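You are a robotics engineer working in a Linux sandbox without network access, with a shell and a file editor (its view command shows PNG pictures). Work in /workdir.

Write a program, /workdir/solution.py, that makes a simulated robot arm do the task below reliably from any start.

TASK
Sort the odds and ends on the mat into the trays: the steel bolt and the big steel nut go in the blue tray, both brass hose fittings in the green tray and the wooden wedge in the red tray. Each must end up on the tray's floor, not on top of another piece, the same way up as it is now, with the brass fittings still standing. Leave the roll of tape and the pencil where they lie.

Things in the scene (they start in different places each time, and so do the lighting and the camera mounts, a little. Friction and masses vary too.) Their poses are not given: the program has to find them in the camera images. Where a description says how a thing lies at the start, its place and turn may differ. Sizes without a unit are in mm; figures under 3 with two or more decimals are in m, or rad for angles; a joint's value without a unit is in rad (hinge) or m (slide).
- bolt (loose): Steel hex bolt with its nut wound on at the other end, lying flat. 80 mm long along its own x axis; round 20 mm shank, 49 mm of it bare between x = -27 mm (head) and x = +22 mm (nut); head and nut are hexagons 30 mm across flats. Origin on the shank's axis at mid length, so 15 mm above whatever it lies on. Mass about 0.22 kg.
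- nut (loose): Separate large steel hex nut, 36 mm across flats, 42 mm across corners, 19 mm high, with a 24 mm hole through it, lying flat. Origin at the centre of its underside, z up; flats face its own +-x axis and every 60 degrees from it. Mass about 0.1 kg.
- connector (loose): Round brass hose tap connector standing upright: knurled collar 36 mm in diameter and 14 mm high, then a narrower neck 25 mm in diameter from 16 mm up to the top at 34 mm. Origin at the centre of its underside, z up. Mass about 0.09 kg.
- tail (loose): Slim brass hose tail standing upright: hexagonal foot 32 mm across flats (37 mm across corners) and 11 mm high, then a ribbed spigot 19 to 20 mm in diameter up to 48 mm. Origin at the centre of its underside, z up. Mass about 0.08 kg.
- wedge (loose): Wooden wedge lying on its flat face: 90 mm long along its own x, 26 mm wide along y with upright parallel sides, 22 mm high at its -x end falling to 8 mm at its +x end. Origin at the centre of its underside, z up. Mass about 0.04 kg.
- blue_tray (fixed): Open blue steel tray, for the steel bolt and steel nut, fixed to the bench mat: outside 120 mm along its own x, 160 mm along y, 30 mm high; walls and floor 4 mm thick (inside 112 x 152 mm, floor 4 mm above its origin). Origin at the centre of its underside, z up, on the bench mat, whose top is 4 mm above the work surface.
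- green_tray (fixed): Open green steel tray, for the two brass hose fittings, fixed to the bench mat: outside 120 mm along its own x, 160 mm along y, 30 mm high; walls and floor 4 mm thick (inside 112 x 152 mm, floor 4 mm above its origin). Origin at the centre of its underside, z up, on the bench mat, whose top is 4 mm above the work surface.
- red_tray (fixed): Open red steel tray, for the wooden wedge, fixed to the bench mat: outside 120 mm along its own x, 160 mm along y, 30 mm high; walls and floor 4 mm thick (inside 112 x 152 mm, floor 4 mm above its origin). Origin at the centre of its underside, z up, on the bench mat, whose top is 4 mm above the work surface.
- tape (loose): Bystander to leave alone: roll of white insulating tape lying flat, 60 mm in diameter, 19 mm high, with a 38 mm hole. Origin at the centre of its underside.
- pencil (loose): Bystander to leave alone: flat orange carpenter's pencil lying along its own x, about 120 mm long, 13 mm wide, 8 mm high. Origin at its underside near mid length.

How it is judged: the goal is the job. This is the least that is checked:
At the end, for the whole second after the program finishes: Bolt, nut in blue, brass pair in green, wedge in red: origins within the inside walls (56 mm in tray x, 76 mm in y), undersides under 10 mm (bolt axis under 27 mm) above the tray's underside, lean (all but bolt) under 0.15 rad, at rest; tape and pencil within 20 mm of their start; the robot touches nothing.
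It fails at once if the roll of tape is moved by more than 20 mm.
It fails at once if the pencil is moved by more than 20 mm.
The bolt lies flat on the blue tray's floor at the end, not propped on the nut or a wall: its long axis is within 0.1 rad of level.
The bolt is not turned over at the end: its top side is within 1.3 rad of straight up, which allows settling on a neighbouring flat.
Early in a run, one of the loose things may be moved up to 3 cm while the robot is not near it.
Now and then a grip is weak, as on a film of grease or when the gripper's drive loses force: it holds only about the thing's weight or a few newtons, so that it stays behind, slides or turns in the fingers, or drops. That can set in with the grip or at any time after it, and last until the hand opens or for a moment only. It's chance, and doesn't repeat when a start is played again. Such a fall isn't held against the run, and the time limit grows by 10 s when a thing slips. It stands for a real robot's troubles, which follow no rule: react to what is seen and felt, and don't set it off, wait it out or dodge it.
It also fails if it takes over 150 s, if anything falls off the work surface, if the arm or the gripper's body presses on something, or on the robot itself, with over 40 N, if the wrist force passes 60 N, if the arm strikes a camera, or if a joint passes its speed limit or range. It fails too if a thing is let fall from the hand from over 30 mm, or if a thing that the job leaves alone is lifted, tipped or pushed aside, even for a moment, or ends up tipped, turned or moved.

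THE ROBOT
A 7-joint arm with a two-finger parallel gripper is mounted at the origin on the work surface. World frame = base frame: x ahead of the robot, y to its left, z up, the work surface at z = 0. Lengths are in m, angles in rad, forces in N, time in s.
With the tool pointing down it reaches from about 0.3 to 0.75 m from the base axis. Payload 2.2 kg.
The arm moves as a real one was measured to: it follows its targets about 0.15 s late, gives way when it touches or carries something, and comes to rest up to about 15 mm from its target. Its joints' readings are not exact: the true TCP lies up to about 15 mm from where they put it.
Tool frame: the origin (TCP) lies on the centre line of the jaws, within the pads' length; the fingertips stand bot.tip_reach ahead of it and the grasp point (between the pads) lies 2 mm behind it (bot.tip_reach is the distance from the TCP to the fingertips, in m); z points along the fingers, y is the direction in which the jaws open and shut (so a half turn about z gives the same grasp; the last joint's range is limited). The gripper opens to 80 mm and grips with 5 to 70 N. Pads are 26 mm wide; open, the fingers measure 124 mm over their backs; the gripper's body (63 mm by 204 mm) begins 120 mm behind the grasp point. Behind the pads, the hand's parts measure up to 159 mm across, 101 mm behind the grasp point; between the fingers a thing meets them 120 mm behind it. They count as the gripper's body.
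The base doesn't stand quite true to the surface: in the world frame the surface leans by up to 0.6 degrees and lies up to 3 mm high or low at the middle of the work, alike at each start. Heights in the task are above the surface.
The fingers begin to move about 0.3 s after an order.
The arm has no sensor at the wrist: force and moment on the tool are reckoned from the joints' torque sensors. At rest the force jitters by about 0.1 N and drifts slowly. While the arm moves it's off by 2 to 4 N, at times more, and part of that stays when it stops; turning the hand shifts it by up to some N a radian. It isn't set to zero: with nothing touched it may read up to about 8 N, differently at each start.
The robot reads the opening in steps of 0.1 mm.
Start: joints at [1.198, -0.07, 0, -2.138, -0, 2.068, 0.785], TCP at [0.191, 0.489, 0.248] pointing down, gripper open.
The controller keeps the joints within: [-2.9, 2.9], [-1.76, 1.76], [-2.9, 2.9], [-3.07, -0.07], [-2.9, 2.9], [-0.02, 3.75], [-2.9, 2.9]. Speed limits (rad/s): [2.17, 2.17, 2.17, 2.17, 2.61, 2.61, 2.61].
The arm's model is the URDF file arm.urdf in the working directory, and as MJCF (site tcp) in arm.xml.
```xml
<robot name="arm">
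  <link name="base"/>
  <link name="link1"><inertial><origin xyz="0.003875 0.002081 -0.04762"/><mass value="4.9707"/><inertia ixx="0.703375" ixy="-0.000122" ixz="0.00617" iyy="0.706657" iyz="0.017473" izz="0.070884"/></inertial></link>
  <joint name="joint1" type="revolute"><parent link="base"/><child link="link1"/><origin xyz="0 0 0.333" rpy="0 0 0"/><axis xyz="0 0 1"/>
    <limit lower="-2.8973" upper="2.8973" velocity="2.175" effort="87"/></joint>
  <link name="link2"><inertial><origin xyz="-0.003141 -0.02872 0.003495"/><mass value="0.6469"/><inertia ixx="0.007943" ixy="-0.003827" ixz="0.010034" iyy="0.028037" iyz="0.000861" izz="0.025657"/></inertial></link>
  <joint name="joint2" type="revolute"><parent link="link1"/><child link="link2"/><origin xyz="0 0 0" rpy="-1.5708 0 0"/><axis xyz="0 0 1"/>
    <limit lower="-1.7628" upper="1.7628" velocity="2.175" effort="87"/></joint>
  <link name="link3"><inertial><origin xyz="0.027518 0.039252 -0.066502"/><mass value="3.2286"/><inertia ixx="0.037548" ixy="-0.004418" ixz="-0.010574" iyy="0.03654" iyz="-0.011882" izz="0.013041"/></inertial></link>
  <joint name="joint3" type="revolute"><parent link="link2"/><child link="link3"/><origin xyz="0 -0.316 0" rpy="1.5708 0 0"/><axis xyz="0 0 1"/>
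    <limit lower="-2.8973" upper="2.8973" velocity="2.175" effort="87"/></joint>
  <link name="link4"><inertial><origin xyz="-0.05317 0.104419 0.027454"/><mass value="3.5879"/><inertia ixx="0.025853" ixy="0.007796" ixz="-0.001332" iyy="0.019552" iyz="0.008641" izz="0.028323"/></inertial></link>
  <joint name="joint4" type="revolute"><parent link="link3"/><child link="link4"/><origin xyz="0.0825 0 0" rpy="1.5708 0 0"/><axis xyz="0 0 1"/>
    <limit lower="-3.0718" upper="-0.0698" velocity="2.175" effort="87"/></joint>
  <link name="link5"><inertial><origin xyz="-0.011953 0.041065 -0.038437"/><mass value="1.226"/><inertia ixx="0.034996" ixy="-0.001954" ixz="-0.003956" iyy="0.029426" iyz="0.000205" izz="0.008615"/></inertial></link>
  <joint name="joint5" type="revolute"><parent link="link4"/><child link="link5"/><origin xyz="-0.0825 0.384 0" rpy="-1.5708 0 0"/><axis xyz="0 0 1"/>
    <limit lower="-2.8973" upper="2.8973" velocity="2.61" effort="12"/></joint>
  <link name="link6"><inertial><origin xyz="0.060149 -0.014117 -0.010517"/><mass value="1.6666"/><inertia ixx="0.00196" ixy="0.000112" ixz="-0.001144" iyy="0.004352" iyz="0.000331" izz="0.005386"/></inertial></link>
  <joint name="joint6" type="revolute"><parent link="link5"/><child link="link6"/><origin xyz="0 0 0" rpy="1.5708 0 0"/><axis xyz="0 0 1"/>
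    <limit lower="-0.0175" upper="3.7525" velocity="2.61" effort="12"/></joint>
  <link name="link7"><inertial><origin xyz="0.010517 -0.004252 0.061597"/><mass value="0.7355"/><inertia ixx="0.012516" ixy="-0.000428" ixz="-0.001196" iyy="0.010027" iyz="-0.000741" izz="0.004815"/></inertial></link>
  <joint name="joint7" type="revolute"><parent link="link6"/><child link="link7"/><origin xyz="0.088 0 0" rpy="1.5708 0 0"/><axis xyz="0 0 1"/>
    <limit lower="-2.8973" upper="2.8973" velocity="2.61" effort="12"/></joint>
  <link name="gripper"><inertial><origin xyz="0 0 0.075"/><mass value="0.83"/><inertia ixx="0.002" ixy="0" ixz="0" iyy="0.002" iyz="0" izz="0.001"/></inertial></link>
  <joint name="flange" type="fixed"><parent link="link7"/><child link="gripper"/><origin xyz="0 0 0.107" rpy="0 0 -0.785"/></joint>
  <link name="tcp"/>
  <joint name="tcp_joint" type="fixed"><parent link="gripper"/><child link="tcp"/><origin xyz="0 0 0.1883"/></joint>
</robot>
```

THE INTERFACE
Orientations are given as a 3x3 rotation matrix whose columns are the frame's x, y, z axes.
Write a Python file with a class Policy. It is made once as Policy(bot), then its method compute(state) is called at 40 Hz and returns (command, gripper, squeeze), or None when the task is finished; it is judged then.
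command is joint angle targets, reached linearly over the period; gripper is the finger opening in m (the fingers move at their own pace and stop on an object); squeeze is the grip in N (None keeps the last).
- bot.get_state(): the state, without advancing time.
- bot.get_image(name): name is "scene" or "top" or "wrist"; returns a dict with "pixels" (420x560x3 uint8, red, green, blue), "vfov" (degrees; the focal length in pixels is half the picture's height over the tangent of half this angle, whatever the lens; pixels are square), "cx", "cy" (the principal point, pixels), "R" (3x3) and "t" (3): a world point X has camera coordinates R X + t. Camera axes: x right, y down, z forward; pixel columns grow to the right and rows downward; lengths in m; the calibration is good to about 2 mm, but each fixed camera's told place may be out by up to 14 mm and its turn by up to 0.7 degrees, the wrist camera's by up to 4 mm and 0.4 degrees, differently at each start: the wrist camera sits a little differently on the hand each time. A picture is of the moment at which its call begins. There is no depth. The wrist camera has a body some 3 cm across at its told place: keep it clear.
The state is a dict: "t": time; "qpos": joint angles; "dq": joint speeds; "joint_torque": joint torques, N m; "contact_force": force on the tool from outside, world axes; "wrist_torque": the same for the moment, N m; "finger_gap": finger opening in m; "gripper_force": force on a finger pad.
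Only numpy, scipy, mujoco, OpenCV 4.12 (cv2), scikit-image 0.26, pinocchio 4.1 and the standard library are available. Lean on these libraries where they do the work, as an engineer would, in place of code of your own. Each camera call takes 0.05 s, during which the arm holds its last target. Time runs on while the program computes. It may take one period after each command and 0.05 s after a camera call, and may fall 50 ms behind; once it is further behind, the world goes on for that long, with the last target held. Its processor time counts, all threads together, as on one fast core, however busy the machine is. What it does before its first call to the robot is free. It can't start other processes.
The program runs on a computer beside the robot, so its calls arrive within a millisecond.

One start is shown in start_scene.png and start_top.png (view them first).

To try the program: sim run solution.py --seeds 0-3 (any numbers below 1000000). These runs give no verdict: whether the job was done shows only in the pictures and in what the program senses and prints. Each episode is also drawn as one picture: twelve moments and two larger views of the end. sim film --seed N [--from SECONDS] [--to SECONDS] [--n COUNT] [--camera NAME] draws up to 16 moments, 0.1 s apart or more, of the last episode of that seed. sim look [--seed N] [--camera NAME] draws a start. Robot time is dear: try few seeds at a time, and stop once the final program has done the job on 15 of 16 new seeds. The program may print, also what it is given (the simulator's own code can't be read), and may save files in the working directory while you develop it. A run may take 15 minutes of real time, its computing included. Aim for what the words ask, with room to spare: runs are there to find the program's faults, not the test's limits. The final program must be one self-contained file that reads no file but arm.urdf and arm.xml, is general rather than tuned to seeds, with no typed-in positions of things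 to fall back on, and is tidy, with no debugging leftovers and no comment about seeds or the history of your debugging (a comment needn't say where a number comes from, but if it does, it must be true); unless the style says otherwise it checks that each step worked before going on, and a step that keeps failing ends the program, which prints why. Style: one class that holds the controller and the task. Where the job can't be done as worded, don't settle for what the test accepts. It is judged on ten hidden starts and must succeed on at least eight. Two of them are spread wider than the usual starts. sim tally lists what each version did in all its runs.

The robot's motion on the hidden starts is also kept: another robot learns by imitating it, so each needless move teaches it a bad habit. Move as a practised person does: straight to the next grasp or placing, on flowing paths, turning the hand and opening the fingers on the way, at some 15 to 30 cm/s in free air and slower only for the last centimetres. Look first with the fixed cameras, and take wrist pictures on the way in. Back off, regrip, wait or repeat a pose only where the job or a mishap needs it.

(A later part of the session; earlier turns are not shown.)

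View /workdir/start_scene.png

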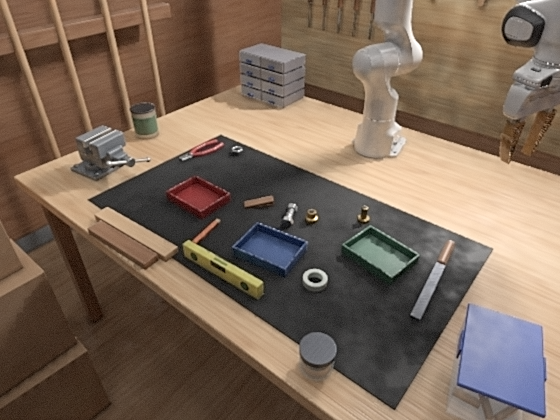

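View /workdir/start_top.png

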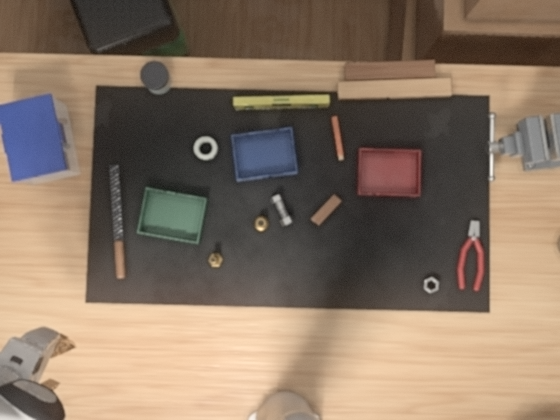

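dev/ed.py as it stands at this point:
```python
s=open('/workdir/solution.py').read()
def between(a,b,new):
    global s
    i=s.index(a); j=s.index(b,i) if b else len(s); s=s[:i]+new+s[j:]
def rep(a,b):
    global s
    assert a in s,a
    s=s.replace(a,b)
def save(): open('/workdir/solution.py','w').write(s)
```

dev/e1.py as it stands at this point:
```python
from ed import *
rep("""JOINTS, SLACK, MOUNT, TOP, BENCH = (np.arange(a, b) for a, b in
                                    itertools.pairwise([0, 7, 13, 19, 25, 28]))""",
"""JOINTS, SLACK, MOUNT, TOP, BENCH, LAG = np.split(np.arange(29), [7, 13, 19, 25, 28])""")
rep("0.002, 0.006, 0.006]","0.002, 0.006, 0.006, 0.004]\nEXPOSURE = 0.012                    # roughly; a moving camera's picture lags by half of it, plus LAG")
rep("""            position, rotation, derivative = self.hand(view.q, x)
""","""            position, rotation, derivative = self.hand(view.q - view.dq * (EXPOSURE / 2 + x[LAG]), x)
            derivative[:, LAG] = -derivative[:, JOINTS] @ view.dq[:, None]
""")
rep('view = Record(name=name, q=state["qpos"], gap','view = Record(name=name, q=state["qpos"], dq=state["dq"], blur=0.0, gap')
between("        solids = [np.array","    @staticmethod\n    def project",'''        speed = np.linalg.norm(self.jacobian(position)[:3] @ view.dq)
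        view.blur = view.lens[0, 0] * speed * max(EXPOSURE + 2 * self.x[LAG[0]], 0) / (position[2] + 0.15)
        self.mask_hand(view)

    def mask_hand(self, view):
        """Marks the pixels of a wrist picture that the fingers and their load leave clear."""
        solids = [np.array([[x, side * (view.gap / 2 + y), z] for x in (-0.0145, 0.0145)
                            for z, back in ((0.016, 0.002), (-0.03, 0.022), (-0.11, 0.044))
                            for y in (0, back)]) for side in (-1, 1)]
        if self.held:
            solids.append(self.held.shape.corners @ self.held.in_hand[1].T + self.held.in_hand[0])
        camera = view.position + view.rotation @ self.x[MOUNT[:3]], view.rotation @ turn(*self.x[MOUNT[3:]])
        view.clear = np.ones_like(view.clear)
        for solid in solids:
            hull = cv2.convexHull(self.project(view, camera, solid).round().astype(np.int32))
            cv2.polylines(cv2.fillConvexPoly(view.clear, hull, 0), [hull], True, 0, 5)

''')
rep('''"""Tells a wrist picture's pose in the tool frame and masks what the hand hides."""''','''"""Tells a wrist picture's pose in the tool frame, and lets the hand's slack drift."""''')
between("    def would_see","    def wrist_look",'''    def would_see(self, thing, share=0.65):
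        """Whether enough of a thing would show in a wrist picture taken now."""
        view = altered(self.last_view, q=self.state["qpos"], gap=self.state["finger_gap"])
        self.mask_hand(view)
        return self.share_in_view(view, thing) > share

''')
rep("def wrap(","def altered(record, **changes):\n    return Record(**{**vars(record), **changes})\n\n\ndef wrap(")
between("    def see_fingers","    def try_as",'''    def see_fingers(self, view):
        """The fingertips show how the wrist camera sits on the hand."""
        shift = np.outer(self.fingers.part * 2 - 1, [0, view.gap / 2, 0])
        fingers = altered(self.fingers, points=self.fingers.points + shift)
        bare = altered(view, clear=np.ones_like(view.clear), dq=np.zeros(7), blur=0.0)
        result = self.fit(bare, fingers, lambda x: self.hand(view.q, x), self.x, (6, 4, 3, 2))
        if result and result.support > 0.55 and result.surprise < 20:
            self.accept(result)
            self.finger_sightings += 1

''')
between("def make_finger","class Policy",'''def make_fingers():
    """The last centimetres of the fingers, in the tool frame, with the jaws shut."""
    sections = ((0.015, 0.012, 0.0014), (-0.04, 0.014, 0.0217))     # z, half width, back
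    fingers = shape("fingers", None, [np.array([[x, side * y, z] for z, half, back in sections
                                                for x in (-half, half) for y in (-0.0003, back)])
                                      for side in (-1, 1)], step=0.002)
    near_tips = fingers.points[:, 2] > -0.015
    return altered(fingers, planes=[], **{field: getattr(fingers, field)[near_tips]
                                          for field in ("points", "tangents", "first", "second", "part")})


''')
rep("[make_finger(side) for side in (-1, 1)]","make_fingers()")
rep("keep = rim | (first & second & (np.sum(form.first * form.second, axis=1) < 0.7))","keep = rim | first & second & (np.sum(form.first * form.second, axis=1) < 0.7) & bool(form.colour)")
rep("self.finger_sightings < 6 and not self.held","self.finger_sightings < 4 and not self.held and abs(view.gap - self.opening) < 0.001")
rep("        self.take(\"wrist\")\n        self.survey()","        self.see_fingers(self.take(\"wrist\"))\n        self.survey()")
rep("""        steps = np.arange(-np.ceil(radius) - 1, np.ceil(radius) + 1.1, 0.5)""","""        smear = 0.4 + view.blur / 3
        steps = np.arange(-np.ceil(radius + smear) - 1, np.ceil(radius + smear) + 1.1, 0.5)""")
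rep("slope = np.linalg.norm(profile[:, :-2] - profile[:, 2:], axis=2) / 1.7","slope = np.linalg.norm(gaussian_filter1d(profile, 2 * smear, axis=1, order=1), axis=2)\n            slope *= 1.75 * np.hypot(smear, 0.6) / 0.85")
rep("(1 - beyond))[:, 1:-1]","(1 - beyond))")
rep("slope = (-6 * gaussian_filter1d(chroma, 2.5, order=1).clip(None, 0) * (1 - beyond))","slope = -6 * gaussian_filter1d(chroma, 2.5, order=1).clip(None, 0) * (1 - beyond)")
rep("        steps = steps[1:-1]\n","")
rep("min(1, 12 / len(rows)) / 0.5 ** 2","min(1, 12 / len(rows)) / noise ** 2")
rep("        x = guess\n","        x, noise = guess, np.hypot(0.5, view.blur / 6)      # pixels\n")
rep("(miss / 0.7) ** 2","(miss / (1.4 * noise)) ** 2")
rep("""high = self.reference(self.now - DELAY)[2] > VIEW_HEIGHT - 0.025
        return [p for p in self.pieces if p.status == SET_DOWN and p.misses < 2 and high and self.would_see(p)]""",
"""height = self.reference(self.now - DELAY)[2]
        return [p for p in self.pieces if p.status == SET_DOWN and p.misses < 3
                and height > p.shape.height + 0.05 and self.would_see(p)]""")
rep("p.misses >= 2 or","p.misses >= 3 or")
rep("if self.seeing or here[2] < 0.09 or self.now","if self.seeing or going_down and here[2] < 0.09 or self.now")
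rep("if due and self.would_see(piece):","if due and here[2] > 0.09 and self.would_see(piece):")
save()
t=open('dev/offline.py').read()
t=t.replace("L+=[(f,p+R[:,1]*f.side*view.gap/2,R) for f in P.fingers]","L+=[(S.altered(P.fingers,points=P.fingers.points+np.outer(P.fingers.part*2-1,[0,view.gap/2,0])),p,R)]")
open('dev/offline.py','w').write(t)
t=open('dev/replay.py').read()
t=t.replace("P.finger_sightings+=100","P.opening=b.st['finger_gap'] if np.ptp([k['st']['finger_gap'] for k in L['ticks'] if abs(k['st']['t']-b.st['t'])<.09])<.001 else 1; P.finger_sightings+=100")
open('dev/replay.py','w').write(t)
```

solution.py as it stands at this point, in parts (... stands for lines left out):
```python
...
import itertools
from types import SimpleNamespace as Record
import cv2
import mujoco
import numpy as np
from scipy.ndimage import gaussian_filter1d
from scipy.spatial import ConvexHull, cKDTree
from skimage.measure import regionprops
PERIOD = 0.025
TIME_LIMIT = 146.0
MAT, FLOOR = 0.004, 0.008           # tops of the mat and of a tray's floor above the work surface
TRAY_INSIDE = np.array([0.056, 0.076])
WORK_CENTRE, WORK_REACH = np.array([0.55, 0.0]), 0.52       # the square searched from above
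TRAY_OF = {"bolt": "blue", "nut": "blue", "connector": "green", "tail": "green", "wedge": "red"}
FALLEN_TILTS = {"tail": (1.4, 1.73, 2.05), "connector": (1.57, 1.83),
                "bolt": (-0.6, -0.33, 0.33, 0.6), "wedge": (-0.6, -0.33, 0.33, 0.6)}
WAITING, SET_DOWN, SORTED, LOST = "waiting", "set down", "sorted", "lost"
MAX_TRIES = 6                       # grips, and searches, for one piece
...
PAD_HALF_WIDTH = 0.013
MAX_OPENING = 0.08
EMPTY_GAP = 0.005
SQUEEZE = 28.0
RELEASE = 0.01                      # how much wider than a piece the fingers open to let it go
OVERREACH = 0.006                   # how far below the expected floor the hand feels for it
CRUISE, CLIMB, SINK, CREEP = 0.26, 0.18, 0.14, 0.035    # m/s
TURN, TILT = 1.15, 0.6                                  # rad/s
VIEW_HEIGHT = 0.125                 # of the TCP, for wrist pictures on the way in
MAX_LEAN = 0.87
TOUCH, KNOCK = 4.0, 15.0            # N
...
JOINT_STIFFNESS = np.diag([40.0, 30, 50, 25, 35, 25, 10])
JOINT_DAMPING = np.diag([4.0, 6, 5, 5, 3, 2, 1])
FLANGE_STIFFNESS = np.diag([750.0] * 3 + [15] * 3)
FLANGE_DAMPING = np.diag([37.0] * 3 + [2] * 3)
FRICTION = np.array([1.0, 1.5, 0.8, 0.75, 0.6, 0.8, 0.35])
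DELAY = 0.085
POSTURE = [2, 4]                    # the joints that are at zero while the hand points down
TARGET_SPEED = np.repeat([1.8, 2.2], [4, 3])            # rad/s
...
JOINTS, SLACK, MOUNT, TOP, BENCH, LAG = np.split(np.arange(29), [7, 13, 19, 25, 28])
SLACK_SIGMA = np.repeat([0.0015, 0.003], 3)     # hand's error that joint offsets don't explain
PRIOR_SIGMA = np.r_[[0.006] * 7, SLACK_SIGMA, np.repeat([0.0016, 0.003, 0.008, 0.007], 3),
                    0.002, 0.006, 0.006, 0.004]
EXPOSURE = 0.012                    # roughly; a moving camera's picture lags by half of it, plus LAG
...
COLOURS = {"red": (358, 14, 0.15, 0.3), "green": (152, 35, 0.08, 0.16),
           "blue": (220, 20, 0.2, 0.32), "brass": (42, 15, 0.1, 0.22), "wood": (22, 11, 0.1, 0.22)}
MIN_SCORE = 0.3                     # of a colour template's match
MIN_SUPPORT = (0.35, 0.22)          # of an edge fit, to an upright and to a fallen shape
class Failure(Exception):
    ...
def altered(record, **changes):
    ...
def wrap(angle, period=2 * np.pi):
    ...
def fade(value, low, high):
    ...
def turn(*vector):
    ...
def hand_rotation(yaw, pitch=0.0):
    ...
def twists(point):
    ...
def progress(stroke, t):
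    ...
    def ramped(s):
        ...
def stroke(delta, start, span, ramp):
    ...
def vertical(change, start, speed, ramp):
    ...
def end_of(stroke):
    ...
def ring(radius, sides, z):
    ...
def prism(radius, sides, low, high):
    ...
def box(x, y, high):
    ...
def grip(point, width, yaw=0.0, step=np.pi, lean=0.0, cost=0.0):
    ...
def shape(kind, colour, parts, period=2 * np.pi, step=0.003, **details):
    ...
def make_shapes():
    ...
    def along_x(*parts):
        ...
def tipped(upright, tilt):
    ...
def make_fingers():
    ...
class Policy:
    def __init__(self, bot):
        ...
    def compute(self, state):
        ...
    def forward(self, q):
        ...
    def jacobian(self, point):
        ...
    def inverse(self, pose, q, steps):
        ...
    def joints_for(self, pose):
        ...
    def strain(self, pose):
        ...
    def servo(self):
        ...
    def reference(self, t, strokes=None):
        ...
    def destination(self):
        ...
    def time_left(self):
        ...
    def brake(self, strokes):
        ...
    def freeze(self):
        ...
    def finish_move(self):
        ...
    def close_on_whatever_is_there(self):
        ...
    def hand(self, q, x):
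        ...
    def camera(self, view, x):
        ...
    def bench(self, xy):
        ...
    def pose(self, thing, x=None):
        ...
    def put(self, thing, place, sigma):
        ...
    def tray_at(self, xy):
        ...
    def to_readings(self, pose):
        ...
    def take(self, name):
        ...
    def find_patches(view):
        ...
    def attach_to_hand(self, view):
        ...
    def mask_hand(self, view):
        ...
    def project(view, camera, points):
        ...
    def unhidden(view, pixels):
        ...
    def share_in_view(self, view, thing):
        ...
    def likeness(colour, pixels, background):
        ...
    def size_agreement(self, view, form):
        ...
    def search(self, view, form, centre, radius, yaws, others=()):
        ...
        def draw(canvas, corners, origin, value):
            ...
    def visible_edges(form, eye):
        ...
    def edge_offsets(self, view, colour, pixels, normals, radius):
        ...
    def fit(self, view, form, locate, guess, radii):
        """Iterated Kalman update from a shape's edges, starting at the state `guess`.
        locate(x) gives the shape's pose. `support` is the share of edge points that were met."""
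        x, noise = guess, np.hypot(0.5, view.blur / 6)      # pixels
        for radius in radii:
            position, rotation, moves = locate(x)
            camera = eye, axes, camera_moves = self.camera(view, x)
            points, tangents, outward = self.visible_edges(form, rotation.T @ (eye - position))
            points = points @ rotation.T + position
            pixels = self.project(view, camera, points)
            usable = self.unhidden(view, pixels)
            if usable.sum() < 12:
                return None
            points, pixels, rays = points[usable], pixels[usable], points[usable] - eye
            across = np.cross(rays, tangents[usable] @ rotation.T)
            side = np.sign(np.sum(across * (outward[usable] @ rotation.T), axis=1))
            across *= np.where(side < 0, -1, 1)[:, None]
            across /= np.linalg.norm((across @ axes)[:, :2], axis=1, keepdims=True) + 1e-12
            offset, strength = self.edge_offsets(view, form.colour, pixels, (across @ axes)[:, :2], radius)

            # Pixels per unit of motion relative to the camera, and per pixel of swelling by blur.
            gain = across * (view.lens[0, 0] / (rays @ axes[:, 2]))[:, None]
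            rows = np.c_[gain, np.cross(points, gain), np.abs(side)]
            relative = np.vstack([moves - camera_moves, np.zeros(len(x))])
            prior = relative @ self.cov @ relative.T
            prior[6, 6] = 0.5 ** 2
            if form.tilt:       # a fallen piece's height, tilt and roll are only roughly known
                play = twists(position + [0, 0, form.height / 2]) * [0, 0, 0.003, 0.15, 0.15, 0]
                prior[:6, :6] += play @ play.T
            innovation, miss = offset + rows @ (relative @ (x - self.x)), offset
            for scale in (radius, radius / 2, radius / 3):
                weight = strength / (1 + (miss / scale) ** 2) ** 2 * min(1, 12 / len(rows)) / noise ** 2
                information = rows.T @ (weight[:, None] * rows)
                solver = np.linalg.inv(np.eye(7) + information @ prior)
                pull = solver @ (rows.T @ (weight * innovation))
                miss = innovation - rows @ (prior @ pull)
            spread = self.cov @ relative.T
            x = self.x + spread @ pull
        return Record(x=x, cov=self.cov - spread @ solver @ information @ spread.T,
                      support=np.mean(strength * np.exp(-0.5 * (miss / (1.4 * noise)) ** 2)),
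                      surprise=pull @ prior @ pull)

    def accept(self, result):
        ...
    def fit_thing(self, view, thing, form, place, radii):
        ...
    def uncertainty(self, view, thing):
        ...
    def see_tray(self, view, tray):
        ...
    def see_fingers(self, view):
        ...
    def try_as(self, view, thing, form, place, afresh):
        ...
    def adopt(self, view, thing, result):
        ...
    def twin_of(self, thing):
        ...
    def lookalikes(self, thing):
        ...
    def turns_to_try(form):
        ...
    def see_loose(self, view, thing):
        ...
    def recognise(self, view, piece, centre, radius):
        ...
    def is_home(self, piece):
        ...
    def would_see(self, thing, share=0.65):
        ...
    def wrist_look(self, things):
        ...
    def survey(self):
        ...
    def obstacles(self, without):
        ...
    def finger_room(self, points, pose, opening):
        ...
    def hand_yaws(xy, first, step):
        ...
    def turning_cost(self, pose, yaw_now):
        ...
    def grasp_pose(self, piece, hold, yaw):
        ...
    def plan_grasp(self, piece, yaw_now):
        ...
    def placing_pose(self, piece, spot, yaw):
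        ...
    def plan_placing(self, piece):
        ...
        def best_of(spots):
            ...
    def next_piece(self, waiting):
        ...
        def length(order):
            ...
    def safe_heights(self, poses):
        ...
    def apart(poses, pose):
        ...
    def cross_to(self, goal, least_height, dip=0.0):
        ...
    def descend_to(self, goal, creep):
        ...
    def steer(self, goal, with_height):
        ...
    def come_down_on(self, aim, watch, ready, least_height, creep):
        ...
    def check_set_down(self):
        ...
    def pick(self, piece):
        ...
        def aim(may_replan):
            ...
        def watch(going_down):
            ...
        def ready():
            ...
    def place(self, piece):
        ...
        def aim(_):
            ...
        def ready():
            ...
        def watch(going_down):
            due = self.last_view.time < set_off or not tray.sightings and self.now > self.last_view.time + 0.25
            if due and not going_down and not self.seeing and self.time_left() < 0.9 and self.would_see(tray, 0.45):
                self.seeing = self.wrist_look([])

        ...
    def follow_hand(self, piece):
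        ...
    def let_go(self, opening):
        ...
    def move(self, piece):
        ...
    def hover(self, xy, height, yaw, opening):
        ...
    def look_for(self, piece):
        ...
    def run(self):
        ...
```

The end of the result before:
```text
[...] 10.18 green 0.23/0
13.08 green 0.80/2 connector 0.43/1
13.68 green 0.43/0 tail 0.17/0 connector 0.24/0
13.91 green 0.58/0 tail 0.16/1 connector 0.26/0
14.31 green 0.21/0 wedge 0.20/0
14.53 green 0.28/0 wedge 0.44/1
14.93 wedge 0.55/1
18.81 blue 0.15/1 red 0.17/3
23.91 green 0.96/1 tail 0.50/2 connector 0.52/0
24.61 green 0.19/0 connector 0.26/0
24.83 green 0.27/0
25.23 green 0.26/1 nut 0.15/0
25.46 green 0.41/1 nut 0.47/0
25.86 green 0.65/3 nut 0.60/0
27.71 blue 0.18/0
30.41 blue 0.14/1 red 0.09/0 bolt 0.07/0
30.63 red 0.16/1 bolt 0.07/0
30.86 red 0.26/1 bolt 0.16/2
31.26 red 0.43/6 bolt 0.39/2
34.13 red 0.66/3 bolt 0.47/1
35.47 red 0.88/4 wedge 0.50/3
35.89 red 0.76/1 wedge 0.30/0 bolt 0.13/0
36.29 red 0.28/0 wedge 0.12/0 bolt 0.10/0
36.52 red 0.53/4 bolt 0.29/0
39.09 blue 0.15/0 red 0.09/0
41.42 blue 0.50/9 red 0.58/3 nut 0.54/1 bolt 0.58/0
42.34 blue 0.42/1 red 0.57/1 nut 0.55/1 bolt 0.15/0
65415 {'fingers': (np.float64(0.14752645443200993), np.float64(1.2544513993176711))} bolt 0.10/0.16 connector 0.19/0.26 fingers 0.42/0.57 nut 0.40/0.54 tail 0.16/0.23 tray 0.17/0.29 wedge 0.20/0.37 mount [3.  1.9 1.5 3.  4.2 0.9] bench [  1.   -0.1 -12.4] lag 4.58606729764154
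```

```bash
cd /workdir; cat > dev/e1.py <<'E'
from ed import *
rep("""        smear = 0.4 + view.blur / 3
        steps = np.arange(-np.ceil(radius + smear) - 1, np.ceil(radius + smear) + 1.1, 0.5)""","""        steps = np.arange(-np.ceil(radius) - 1, np.ceil(radius) + 1.1, 0.5)""")
rep("slope = np.linalg.norm(gaussian_filter1d(profile, 2 * smear, axis=1, order=1), axis=2)\n            slope *= 1.75 * np.hypot(smear, 0.6) / 0.85","slope = 1.6 * np.linalg.norm(gaussian_filter1d(profile, 0.8, axis=1, order=1), axis=2)")
rep("        x, noise = guess, np.hypot(0.5, view.blur / 6)      # pixels\n","        x = guess\n")
rep("            innovation, miss =","""            blur = rows[:, :6] @ camera_moves[:, LAG[0]] * max(EXPOSURE + 2 * x[LAG[0]], 0)
            noise = np.hypot(0.5, blur / 3)     # pixels
            innovation, miss =""")
rep("support=np.mean(strength * np.exp(-0.5 * (miss / (1.4 * noise)) ** 2)),","support=np.average(strength * np.exp(-0.5 * (miss / (1.4 * noise)) ** 2), weights=1 / noise),")
rep(", blur=0.0, gap",", gap"); rep(", blur=0.0)",")")
between("        speed = np.linalg.norm(self.jacobian(position)[:3] @ view.dq)","        self.mask_hand(view)","")
rep("result.support > 0.55 and","result.support > 0.42 and")
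rep("""            if due and not going_down and not self.seeing and self.time_left() < 0.9 and self.would_see(tray, 0.45):""",
"""            if due and not self.seeing and self.time_left() < (0.4 if tray.sightings else 0.9) and self.would_see(tray, 0.45):""")
save()
E
python dev/e1.py; python dev/replay.py | sed 's/np.float64//g' | cut -c1-330;  python dev/replay.py 65415 | head -30
```

```text
65415 {'fingers': ((0.15441079100033311), (0.9089400343872763))} bolt 0.45/0.50 connector 0.38/0.46 fingers 0.35/0.38 nut 0.43/0.50 tail 0.32/0.43 tray 0.41/0.50 wedge 0.39/0.47 mount [ 1.7  2.8  0.9  5.1  4.3 -0.4] bench [ 1.9  2.7 -5.2] lag 2.4144559466617674
64696 {'fingers': ((0.6281770189687733), (0.8899264077939472))} bolt 0.59/0.62 connector 0.24/0.40 fingers 0.49/0.61 nut 0.57/0.63 tail 0.49/0.53 tray 0.58/0.73 wedge 0.58/0.64 mount [-0.9 -1.1 -0.   1.7  1.2  1.7] bench [ 0.8  0.6 -4.5] lag -5.347048478122192
5694 {'fingers': ((0.6993453432417467), (3.190834318204154))} bolt 0.55/0.62 connector 0.50/0.53 fingers 0.64/0.67 nut 0.54/0.59 tail 0.27/0.38 tray 0.41/0.60 wedge 0.52/0.57 mount [-0.5 -1.6 -1.8  4.  -3.1  0.8] bench [ 0.5  1.  -6. ] lag 3.2099767761579563
42599 {'fingers': ((0.4695444021885772), (0.3413418086450928))} bolt 0.62/0.63 connector 0.28/0.46 fingers 0.44/0.45 nut 0.55/0.56 tail 0.53/0.55 tray 0.73/0.82 wedge 0.41/0.54 mount [0.5 1.2 1.3 1.3 0.6 2.1] bench [ 1.4  2.7 -3.9] lag -6.088035228513906
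34334 {'fingers': ((0.6610213064478013), (1.4230032777310229))} bolt 0.43/0.51 connector 0.54/0.56 fingers 0.57/0.63 nut 0.48/0.51 tail 0.25/0.39 tray 0.61/0.70 wedge 0.49/0.54 mount [-1.6  0.2  0.6  0.6 -1.6  1.1] bench [ 0.4 -1.2 -8. ] lag -5.0792253409308215
72027 {'fingers': ((0.495137595190503), (1.7343080537146653))} bolt 0.43/0.53 connector 0.38/0.55 fingers 0.53/0.53 nut 0.56/0.57 tail 0.27/0.58 tray 0.59/0.68 wedge 0.56/0.68 mount [ 0.9 -1.6  0.5  2.7 -1.1  0.6] bench [ 0.9  3.  -4.8] lag -6.530785305744342
96018 {'fingers': ((0.5289948627041561), (3.252884905801246))} bolt 0.53/0.57 connector 0.52/0.55 fingers 0.52/0.56 nut 0.52/0.54 tail 0.32/0.37 tray 0.67/0.77 wedge 0.55/0.63 mount [ 2.5 -1.2 -2.2  1.7  1.6  0.7] bench [-0.2  1.2 -3.7] lag -5.476413019622191
66025 {'fingers': ((0.7480228375888686), (0.9075381782246968))} bolt 0.54/0.60 connector 0.41/0.50 fingers 0.49/0.56 nut 0.51/0.54 tail 0.37/0.54 tray 0.60/0.78 wedge 0.54/0.63 mount [-1.   0.3  0.5  0.7 -2.5  1.3] bench [ 1.1  2.1 -2.8] lag -2.247097033711944
8095 {'fingers': ((0.3919609054498755), (2.7773097864542815))} bolt 0.50/0.63 connector 0.51/0.59 fingers 0.43/0.47 nut 0.67/0.71 tail 0.56/0.59 tray 0.59/0.68 wedge 0.51/0.60 mount [ 0.9  1.1  0.4  2.8  0.4 -0.2] bench [ 1.2  0.7 -2.8] lag -5.764784121705079
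75932 {'fingers': ((0.6691216473001519), (2.4427601701015336))} bolt 0.56/0.59 connector 0.32/0.53 fingers 0.56/0.66 nut 0.46/0.52 tail 0.50/0.54 tray 0.60/0.66 wedge 0.61/0.64 mount [-0.1 -1.7 -1.7  3.  -1.7 -0.4] bench [ 1.   2.6 -4.8] lag -2.0575032551973624
1.26 red 0.29/1
1.86 fingers 0.42/3 blue 0.17/0 red 0.24/2 bolt 0.45/1 tail 0.32/0 connector 0.39/0
2.33 fingers 0.45/5 blue 0.15/4 bolt 0.50/1 connector 0.50/0 tail 0.26/0
2.73 fingers 0.37/1 blue 0.49/5 bolt 0.47/1 connector 0.49/1 tail 0.33/0
5.48 green 0.66/5
7.63 fingers 0.35/0 green 0.81/2 connector 0.38/0
7.86 green 0.78/0 connector 0.43/0
8.08 fingers 0.31/1 green 0.53/0 tail 0.50/2 connector 0.38/0
8.31 fingers 0.34/2 green 0.43/1 tail 0.53/1
8.68 fingers 0.35/1 green 0.67/2 tail 0.62/1
10.18 green 0.46/0
13.08 fingers 0.32/0 green 0.85/1 connector 0.49/2
13.68 green 0.45/0 connector 0.49/0
13.91 fingers 0.46/0 green 0.75/1 tail 0.36/1 connector 0.46/0
14.31 fingers 0.40/0 green 0.41/0 wedge 0.51/0
14.53 fingers 0.42/0 green 0.41/0 wedge 0.42/1
14.93 fingers 0.47/0 wedge 0.60/1
18.81 blue 0.61/3 red 0.60/4
23.91 fingers 0.37/0 green 0.89/1 tail 0.52/1 connector 0.53/1
24.61 green 0.36/0 connector 0.36/0
24.83 fingers 0.43/0 green 0.43/0
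25.23 green 0.47/1 nut 0.42/0
25.46 green 0.44/1 nut 0.43/1
25.86 green 0.79/2 nut 0.56/2
27.71 blue 0.54/0
30.41 blue 0.37/1 red 0.41/0 bolt 0.38/0
30.63 red 0.42/0 bolt 0.42/0
30.86 red 0.33/0 bolt 0.47/1
31.26 red 0.42/6 bolt 0.50/1
34.13 red 0.46/3 bolt 0.57/0
```

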